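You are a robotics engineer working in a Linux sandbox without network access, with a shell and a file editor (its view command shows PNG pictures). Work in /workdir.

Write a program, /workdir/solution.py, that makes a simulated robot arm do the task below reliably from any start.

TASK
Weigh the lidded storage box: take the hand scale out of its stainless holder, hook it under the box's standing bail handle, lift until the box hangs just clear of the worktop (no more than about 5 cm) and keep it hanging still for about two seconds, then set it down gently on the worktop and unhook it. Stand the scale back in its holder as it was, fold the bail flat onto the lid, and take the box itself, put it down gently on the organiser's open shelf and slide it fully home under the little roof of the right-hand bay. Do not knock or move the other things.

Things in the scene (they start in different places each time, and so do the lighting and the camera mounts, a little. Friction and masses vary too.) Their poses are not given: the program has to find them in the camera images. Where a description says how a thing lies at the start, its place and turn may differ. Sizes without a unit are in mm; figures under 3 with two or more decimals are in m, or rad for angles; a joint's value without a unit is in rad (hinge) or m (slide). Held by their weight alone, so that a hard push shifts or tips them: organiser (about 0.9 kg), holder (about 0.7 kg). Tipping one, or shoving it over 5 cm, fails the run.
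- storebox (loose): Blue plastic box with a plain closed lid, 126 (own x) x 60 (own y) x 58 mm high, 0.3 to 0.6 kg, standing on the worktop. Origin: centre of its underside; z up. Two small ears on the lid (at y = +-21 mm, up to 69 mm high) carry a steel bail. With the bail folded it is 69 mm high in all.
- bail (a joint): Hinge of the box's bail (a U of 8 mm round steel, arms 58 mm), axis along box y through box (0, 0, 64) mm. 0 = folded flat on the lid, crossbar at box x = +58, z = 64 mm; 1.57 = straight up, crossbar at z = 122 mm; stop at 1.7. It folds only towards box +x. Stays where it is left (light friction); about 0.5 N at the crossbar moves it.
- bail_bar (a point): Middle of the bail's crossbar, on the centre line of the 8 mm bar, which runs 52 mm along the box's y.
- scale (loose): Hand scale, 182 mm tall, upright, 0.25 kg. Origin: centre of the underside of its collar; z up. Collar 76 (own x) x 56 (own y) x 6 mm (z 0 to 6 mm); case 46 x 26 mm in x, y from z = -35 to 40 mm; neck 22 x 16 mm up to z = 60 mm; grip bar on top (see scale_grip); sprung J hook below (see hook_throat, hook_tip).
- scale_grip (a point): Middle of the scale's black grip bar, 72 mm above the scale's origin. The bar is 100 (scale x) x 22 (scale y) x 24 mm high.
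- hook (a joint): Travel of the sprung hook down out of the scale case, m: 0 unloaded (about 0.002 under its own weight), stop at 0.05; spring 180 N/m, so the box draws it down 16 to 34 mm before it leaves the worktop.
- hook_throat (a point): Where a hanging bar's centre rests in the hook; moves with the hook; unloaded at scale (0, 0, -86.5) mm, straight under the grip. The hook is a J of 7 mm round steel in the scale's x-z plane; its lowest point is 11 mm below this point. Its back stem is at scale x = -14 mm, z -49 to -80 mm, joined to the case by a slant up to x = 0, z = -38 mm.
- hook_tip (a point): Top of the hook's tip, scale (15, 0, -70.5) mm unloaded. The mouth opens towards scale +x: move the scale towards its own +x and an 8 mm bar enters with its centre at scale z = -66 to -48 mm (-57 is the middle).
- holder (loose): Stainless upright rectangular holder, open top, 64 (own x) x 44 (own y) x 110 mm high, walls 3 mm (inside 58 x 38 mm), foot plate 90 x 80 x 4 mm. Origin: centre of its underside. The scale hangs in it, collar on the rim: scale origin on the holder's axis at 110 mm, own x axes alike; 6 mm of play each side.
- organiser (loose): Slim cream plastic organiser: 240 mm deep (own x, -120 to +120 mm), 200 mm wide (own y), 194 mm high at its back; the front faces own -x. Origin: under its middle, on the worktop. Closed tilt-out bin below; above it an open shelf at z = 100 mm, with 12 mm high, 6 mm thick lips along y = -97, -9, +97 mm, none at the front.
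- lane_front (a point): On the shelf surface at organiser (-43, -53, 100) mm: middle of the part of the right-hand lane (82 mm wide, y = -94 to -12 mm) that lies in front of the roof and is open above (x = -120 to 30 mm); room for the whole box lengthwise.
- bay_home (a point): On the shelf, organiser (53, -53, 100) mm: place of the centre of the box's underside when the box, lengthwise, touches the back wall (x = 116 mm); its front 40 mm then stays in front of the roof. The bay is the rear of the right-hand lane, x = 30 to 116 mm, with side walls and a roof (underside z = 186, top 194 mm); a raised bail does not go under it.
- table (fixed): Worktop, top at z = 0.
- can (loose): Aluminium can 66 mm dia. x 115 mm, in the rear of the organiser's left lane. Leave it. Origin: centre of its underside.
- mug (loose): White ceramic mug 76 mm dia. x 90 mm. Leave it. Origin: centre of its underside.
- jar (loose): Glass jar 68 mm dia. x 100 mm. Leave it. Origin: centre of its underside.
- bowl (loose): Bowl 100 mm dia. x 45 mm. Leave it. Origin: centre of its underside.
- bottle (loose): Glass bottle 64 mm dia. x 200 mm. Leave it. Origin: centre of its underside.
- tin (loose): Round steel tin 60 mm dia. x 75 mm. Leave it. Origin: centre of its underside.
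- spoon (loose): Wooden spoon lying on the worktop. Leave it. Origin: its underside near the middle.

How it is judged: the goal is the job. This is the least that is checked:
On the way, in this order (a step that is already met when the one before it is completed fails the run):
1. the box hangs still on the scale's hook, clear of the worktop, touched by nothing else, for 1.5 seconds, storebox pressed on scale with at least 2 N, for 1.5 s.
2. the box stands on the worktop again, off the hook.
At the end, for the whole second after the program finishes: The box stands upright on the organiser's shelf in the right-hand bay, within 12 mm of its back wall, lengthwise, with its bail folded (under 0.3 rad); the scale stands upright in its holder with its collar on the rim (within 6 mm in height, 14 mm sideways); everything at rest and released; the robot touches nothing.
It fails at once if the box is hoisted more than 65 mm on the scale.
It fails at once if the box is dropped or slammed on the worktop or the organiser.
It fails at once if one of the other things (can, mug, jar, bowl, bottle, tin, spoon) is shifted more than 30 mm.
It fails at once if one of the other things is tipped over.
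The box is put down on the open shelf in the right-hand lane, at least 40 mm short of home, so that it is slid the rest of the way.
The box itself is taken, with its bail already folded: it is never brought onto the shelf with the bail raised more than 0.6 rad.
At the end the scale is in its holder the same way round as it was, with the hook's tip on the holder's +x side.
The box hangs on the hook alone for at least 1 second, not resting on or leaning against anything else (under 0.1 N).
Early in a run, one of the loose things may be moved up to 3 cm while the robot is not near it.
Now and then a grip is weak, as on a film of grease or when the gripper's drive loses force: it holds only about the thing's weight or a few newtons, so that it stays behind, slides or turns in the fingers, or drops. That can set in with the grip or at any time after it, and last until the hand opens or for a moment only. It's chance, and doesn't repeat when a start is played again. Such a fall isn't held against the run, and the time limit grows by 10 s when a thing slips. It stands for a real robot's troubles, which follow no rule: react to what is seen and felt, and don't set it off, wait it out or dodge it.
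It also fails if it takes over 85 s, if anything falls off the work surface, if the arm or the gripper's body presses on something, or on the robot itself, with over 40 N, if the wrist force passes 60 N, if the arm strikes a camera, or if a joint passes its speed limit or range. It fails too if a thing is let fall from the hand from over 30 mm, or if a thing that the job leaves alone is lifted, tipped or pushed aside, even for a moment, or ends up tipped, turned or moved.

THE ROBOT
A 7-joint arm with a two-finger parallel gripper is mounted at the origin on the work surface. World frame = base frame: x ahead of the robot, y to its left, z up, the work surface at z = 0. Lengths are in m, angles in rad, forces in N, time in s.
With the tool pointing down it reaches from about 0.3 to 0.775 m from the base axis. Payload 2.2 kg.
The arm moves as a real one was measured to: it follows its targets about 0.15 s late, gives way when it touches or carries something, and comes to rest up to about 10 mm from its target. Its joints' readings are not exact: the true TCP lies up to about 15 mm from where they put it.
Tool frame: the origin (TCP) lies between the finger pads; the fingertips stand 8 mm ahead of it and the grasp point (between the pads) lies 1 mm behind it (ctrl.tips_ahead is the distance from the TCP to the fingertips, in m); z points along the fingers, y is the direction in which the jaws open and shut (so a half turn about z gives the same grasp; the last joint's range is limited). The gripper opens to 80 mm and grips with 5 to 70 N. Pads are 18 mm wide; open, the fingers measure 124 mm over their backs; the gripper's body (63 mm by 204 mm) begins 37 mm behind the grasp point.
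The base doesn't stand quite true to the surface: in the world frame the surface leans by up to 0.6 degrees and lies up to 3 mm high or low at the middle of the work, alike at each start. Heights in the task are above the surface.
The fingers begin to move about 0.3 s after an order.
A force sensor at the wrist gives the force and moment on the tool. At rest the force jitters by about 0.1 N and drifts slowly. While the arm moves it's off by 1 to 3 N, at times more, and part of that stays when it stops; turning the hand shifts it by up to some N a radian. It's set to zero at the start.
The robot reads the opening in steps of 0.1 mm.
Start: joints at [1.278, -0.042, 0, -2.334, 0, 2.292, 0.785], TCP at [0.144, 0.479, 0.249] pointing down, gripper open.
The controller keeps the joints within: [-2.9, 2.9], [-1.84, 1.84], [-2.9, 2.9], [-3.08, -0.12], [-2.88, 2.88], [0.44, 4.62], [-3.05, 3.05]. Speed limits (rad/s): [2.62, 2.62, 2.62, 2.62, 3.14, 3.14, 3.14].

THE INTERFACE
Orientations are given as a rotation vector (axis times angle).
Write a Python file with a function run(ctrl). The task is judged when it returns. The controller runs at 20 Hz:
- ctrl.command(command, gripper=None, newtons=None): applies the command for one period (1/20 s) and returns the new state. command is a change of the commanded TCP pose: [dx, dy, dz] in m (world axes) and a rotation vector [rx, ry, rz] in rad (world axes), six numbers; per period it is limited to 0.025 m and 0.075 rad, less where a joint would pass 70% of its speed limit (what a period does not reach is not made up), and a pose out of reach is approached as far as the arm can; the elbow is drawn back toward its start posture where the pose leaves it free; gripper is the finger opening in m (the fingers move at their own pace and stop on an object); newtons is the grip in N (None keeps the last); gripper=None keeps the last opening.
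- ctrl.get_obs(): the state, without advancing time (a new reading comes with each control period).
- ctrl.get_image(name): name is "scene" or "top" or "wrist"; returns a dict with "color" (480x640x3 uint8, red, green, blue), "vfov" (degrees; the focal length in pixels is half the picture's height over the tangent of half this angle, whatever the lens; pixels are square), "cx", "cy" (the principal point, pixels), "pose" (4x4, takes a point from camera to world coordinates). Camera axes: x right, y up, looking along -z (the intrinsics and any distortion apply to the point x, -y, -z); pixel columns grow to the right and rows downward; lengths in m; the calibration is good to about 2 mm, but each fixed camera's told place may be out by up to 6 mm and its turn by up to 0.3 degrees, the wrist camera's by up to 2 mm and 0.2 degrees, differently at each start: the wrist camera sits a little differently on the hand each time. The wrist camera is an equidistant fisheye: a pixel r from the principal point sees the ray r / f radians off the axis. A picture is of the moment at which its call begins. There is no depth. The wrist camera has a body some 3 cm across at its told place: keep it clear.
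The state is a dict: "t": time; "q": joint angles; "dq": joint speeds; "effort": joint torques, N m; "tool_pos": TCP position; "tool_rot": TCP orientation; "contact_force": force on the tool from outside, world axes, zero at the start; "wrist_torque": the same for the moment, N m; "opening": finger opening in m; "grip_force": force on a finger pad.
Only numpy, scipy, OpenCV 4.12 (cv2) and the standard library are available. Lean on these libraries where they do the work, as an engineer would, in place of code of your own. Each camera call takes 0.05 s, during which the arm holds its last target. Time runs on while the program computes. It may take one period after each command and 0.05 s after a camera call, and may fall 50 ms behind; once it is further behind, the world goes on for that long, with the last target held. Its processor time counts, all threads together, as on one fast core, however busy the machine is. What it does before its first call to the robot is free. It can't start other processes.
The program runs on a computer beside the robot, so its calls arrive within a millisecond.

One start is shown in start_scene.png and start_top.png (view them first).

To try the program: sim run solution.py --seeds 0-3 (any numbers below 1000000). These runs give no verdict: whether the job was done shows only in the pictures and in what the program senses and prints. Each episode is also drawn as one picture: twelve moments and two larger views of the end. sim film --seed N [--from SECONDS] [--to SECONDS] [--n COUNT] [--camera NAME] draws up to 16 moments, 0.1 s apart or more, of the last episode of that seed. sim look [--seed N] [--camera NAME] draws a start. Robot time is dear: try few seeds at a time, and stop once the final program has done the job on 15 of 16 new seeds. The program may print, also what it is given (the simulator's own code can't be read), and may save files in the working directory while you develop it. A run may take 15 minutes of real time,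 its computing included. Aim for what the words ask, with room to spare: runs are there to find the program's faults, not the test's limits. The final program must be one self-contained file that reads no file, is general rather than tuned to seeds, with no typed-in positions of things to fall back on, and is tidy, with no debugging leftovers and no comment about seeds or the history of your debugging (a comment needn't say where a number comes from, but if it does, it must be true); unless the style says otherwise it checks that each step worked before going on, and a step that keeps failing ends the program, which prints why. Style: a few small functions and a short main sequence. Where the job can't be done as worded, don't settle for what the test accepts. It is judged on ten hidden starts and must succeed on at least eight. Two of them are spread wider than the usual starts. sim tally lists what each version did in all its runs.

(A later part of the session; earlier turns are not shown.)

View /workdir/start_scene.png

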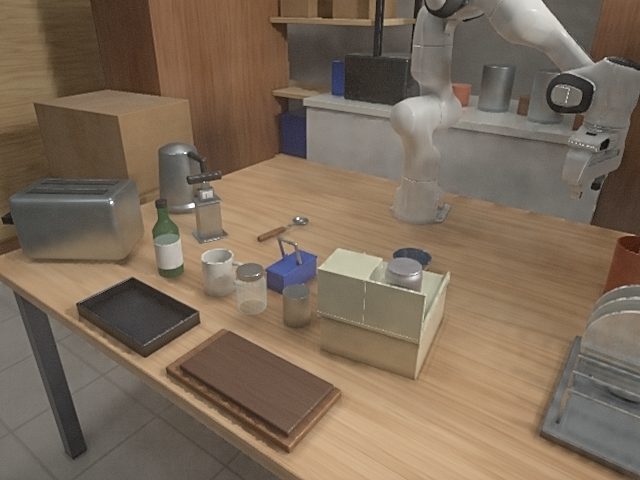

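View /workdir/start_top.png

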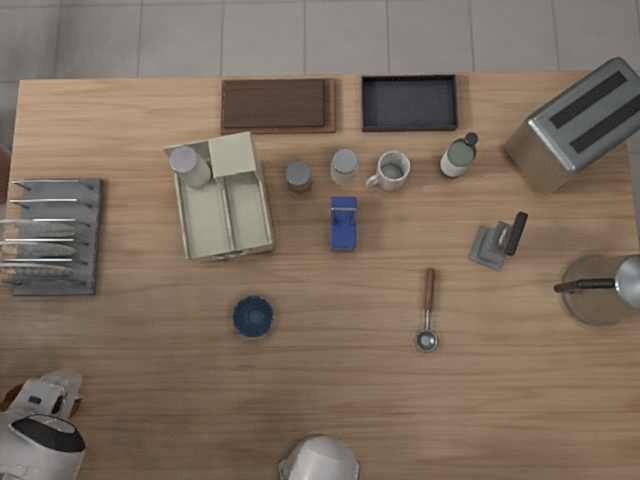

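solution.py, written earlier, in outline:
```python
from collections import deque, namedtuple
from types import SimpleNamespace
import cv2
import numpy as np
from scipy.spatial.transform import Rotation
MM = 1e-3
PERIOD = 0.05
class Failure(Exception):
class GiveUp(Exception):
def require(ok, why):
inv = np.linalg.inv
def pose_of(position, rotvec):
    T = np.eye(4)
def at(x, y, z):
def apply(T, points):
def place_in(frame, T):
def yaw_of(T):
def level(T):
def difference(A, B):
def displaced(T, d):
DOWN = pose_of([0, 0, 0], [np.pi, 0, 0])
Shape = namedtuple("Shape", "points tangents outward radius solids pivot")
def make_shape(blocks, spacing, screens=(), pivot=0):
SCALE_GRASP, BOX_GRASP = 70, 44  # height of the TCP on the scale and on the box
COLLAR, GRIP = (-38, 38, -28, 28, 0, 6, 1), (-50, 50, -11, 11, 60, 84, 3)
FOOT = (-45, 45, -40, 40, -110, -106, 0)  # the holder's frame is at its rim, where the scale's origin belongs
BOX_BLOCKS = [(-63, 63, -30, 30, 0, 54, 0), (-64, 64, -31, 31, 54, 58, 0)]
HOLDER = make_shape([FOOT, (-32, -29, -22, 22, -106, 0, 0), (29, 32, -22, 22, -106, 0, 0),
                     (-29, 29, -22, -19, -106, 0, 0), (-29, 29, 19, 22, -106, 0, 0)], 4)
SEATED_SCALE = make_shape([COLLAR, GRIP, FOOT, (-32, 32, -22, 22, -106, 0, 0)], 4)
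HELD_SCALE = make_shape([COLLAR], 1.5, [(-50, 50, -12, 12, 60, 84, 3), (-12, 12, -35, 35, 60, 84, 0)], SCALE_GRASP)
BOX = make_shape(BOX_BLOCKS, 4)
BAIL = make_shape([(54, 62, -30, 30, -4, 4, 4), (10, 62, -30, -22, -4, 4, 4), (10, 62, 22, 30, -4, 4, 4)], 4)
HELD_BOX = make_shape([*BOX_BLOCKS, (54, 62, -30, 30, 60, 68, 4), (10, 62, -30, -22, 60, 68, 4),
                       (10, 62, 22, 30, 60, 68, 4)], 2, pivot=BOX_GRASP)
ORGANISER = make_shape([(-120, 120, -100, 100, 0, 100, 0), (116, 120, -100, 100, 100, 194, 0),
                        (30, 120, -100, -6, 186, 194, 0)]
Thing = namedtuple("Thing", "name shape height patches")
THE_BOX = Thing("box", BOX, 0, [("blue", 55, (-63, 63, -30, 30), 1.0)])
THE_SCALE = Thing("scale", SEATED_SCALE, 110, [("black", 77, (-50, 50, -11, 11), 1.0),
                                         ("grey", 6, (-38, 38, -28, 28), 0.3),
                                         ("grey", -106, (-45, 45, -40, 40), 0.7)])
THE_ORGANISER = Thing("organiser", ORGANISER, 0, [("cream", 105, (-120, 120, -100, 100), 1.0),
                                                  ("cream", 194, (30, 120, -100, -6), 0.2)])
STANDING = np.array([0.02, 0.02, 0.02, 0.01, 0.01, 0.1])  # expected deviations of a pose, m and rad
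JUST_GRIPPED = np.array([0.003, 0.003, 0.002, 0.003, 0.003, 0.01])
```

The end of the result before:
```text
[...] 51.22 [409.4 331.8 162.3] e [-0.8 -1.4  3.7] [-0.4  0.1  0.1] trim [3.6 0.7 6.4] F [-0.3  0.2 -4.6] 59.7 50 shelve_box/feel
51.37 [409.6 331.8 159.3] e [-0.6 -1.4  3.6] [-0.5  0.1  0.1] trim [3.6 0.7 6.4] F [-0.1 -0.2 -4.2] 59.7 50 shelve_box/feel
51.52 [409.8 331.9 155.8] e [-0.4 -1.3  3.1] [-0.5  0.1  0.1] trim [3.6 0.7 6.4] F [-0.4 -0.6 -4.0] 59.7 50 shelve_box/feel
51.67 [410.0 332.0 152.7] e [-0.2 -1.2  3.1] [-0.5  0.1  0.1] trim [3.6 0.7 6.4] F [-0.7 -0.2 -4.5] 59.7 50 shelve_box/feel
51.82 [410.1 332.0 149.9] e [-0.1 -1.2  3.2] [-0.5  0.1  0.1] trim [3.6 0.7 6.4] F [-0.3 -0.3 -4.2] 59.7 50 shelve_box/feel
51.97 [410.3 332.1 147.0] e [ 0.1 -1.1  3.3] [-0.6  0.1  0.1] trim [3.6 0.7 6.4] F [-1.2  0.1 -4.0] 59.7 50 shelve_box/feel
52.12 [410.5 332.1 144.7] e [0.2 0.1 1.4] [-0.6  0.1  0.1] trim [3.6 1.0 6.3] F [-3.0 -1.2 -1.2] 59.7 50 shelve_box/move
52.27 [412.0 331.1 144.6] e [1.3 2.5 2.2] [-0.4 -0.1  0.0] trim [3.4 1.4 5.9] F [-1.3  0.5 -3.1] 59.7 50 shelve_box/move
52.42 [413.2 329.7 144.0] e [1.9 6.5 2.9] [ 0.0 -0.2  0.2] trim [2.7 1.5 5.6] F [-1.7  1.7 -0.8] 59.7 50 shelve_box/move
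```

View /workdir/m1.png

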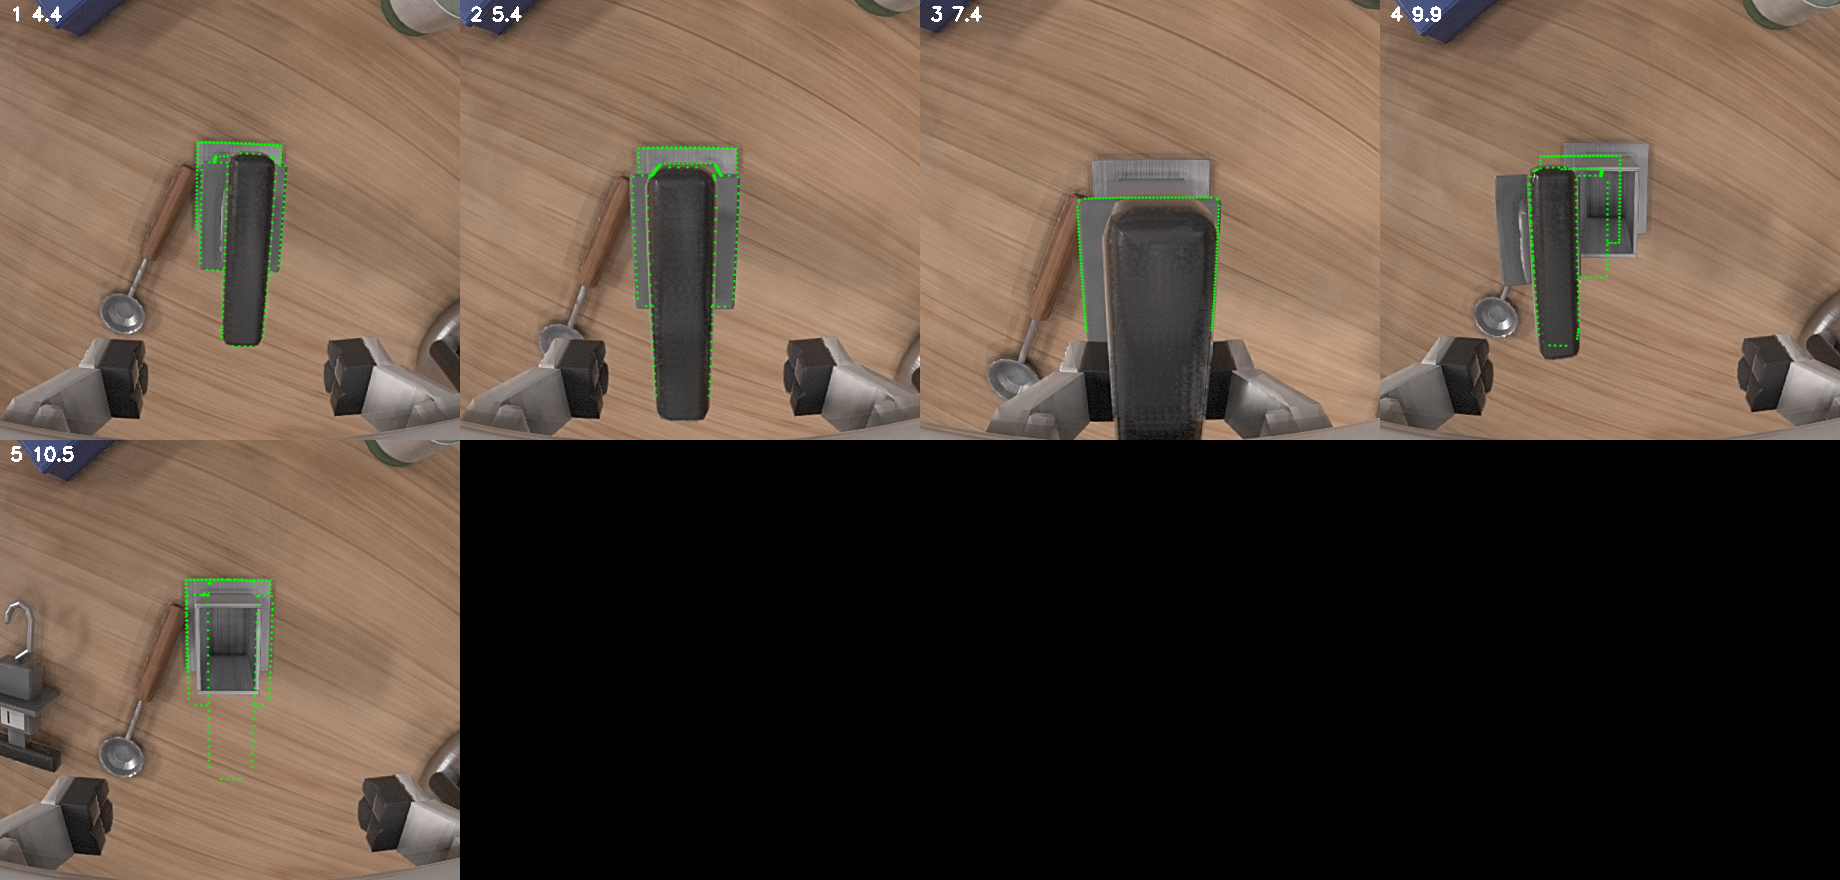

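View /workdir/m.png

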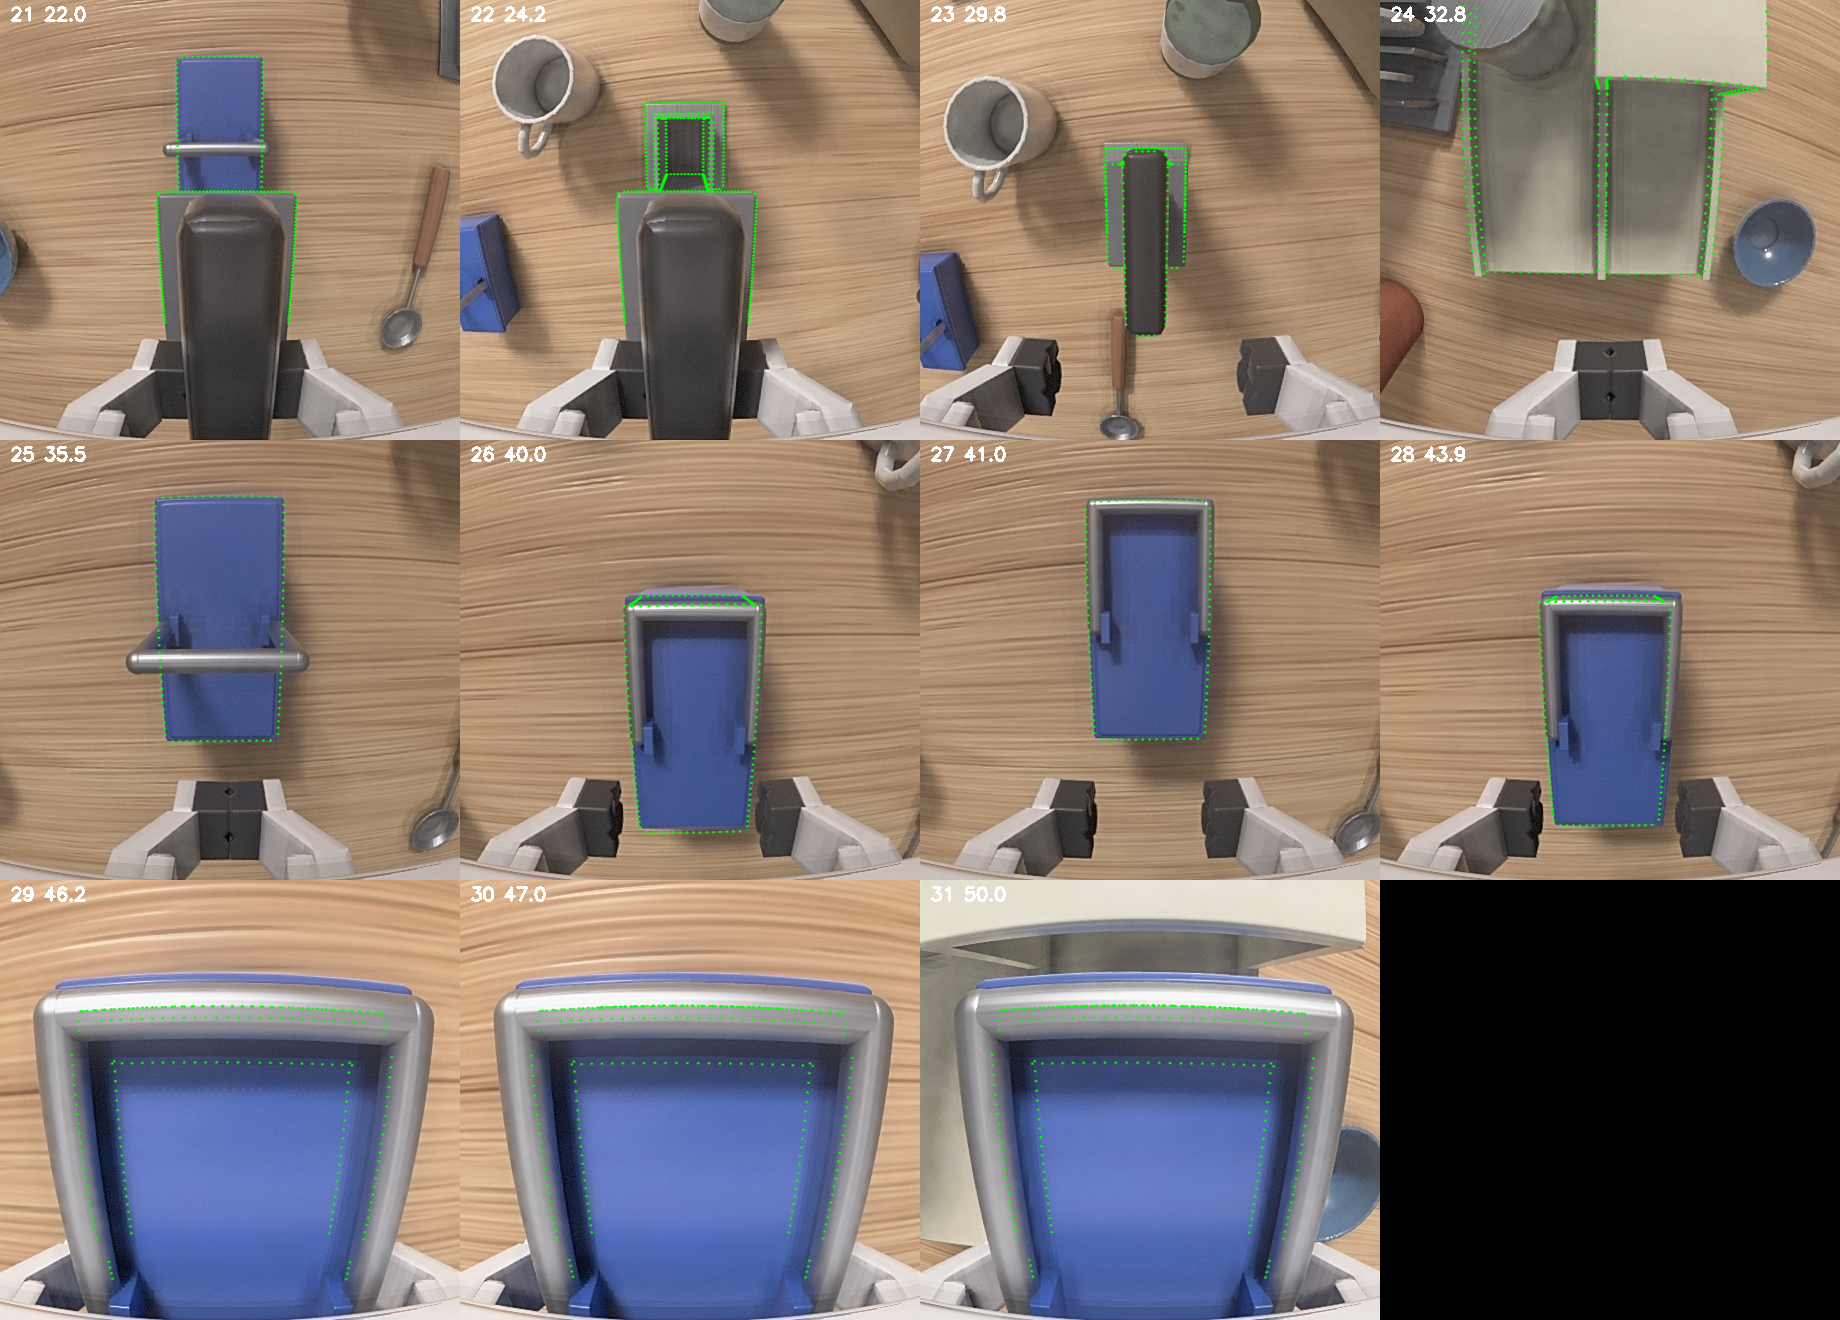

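```bash
cd /workdir; cat > cal.py <<'E'
from solution import *
import pickle
np.set_printoptions(precision=1,suppress=True,linewidth=200)
def desc(T): return f"{T[:3,3]*1000} {np.degrees(Rotation.from_matrix(T[:3,:3]).as_euler('ZYX'))}"
class C:
    def __init__(s,v): s.v=v
    def get_image(s,n): return s.v
def P(v): return dict(photo(C(v),'wrist'),cover=[])
def ov(w,T,shape,z=3,crop=(220,120,220,300)):
    im=cv2.resize(w['color'][:,:,::-1],None,fx=z,fy=z,interpolation=cv2.INTER_CUBIC)
    for p in outline(w,T,shape)[1]: cv2.circle(im,tuple((((p+.5)*z-.5)*16).astype(int)),20,(0,255,0),-1,cv2.LINE_AA,4)
    x,y,a,b=(np.array(crop)*z).astype(int)
    return im[y:y+b,x:x+a]
if __name__=='__main__':
  BODY=(-32,32,-22,22,-106,0,0); sp=np.array([.02,.02,.02,.001,.001,.1])
  parts=dict(collar=make_shape([COLLAR],1.5,[(-50,50,-12,12,60,84,3)]),collar0=make_shape([COLLAR[:6]+(0.01,)],1.5,[(-50,50,-12,12,60,84,3)]),foot=make_shape([FOOT],1.5,[GRIP,COLLAR,BODY]),bar=make_shape([GRIP],1.5))
  for f in ('p0.575','p0.430'):
    D=pickle.load(open(f'd/{f}.pkl','rb')); V=[P(v) for v in D['im'] if v['tag'] in('scale','scale2','scale3')]
    T=locate(V[0],THE_SCALE,D['S']@at(0,0,110))
    for n,s in parts.items():
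        for w in V:
            T1=snap(w,T,SEATED_SCALE,[.002,.002,.002,0,0,0])
            T1,q=fit(w,T1,s,sp);T1,q=fit(w,T1,s,sp); print(f,n,round(w['pose'][2,3]*1e3),desc(T1),round(q,2))
    V=[P(v) for v in D['im'] if v['tag'] in('overbox','box','overbox2','box2') and v['name']=='wrist']
    for w in V: print('box',round(w['pose'][2,3]*1e3),desc(locate(w,THE_BOX,D['B'])))
  L=pickle.load(open('d/r_4c7f.pkl','rb')); B=[f for f in L['fits'] if f['id']==25][0]['T']; out=[]
  for i in (26,27,28,29):
    w=P(L['im'][i]); T=refine(w,level(B),HELD_BOX,slack=3); print(i,desc(T),fit(w,T,HELD_BOX,STANDING)[1],bail_angle(w,T)); 
    if i!=28: out.append(ov(w,T,HELD_BOX,2,(110,40,420,400)))
  cv2.imwrite('m.png',np.hstack(out))
E
python3 cal.py
```

View /workdir/m.png

```text
p0.575 collar 381 [ 433.7 -318.5  116.2] [25.3 -0.  -0. ] 0.76
p0.575 collar 322 [ 434.5 -317.7  116. ] [25.5 -0.  -0. ] 0.78
p0.575 collar 264 [ 434.8 -316.7  116.1] [25.7 -0.  -0. ] 0.7
p0.575 collar0 381 [ 433.6 -318.5  115.2] [25.3 -0.  -0. ] 0.76
p0.575 collar0 322 [ 434.3 -317.9  114.9] [25.5 -0.  -0. ] 0.78
p0.575 collar0 264 [ 434.4 -316.9  114.9] [25.5 -0.  -0. ] 0.71
p0.575 foot 381 [ 433.1 -319.5  117. ] [25.2 -0.  -0. ] 0.64
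p0.575 foot 322 [ 434.1 -318.9  115.7] [25.2  0.  -0. ] 0.76
p0.575 foot 264 [ 434.8 -318.1  115.2] [25.4  0.  -0. ] 0.82
p0.575 bar 381 [ 433.1 -318.   105.9] [25.4  0.  -0. ] 0.85
p0.575 bar 322 [ 431.1 -319.3  106.3] [25.4  0.  -0. ] 0.85
p0.575 bar 264 [ 433.  -317.   111.2] [25.7 -0.  -0. ] 0.72
box 353 [ 574.7 -109.6    6.1] [-27.8   0.    0. ]
box 272 [ 574.7 -108.     6.3] [-27.7   0.    0. ]
box 401 [ 575.2 -111.3    6.8] [-27.9   0.    0. ]
box 339 [ 575.2 -109.9    6.5] [-27.8   0.    0. ]
p0.430 collar 383 [ 567.3 -320.7  135.6] [-6. -0. -0.] 0.68
p0.430 collar 323 [ 563.9 -322.3  119.1] [-5.7 -0.   0. ] 0.54
p0.430 collar 264 [ 563.4 -321.2  117.5] [-5.4 -0.  -0. ] 0.67
p0.430 collar0 383 [ 567.3 -320.7  134.7] [-6. -0. -0.] 0.66
p0.430 collar0 323 [ 563.2 -322.5  117. ] [-5.8 -0.  -0. ] 0.55
p0.430 collar0 264 [ 563.  -321.1  116.2] [-5.4 -0.  -0. ] 0.66
p0.430 foot 383 [ 563.4 -325.5  122.7] [-5.7  0.  -0. ] 0.6
p0.430 foot 323 [ 563.7 -324.5  118.7] [-5.8 -0.  -0. ] 0.65
p0.430 foot 264 [ 564.4 -324.   123.9] [-5.7  0.  -0. ] 0.68
p0.430 bar 383 [ 559.9 -322.8  108.1] [-5.8  0.  -0. ] 0.89
p0.430 bar 323 [ 560.6 -322.   108.3] [-5.7  0.  -0. ] 0.85
p0.430 bar 264 [ 562.6 -319.9  115.1] [-5.4 -0.   0. ] 0.74
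box 354 [460.6 -69.6   4.3] [-1.7  0.   0. ]
box 273 [460.4 -67.4   4.9] [-1.5  0.   0. ]
box 398 [459.6 -72.    5.4] [-1.7  0.   0. ]
box 340 [460.1 -69.9   5.4] [-1.6  0.   0. ]
26 [460.6 -64.6   3.9] [-1.2  0.   0. ] 0.71852183 0.07500000000000001
27 [461.4 -64.2   4.8] [-1.5  0.   0. ] 0.5388754 0.0
28 [460.2 -64.6   3.6] [-1.1  0.   0. ] 0.70059425 0.025
Traceback (most recent call last):
  File "/workdir/cal.py", line 28, in <module>
    w=P(L['im'][i]); T=refine(w,level(B),HELD_BOX,slack=3); print(i,desc(T),fit(w,T,HELD_BOX,STANDING)[1],bail_angle(w,T));
                                                                                                          ~~~~~~~~~~^^^^^
  File "/workdir/solution.py", line 297, in bail_angle
    return max(np.arange(0, 1.75, 0.025), key=score)
  File "/workdir/solution.py", line 294, in score
    strength = edge_strength(view, *outline(view, bail_pose(box, angle), BAIL)[1:], 1).max(1)
                                    ~~~~~~~^^^^^^^^^^^^^^^^^^^^^^^^^^^^^^^^^^^
  File "/workdir/solution.py", line 224, in outline
    require(keep.any(), "a thing is out of the wrist camera's view")
    ~~~~~~~^^^^^^^^^^^^^^^^^^^^^^^^^^^^^^^^^^^^^^^^^^^^^^^^^^^^^^^^^
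  File "/workdir/solution.py", line 29, in require
    raise Failure(why)
solution.Failure: a thing is out of the wrist camera's view
```

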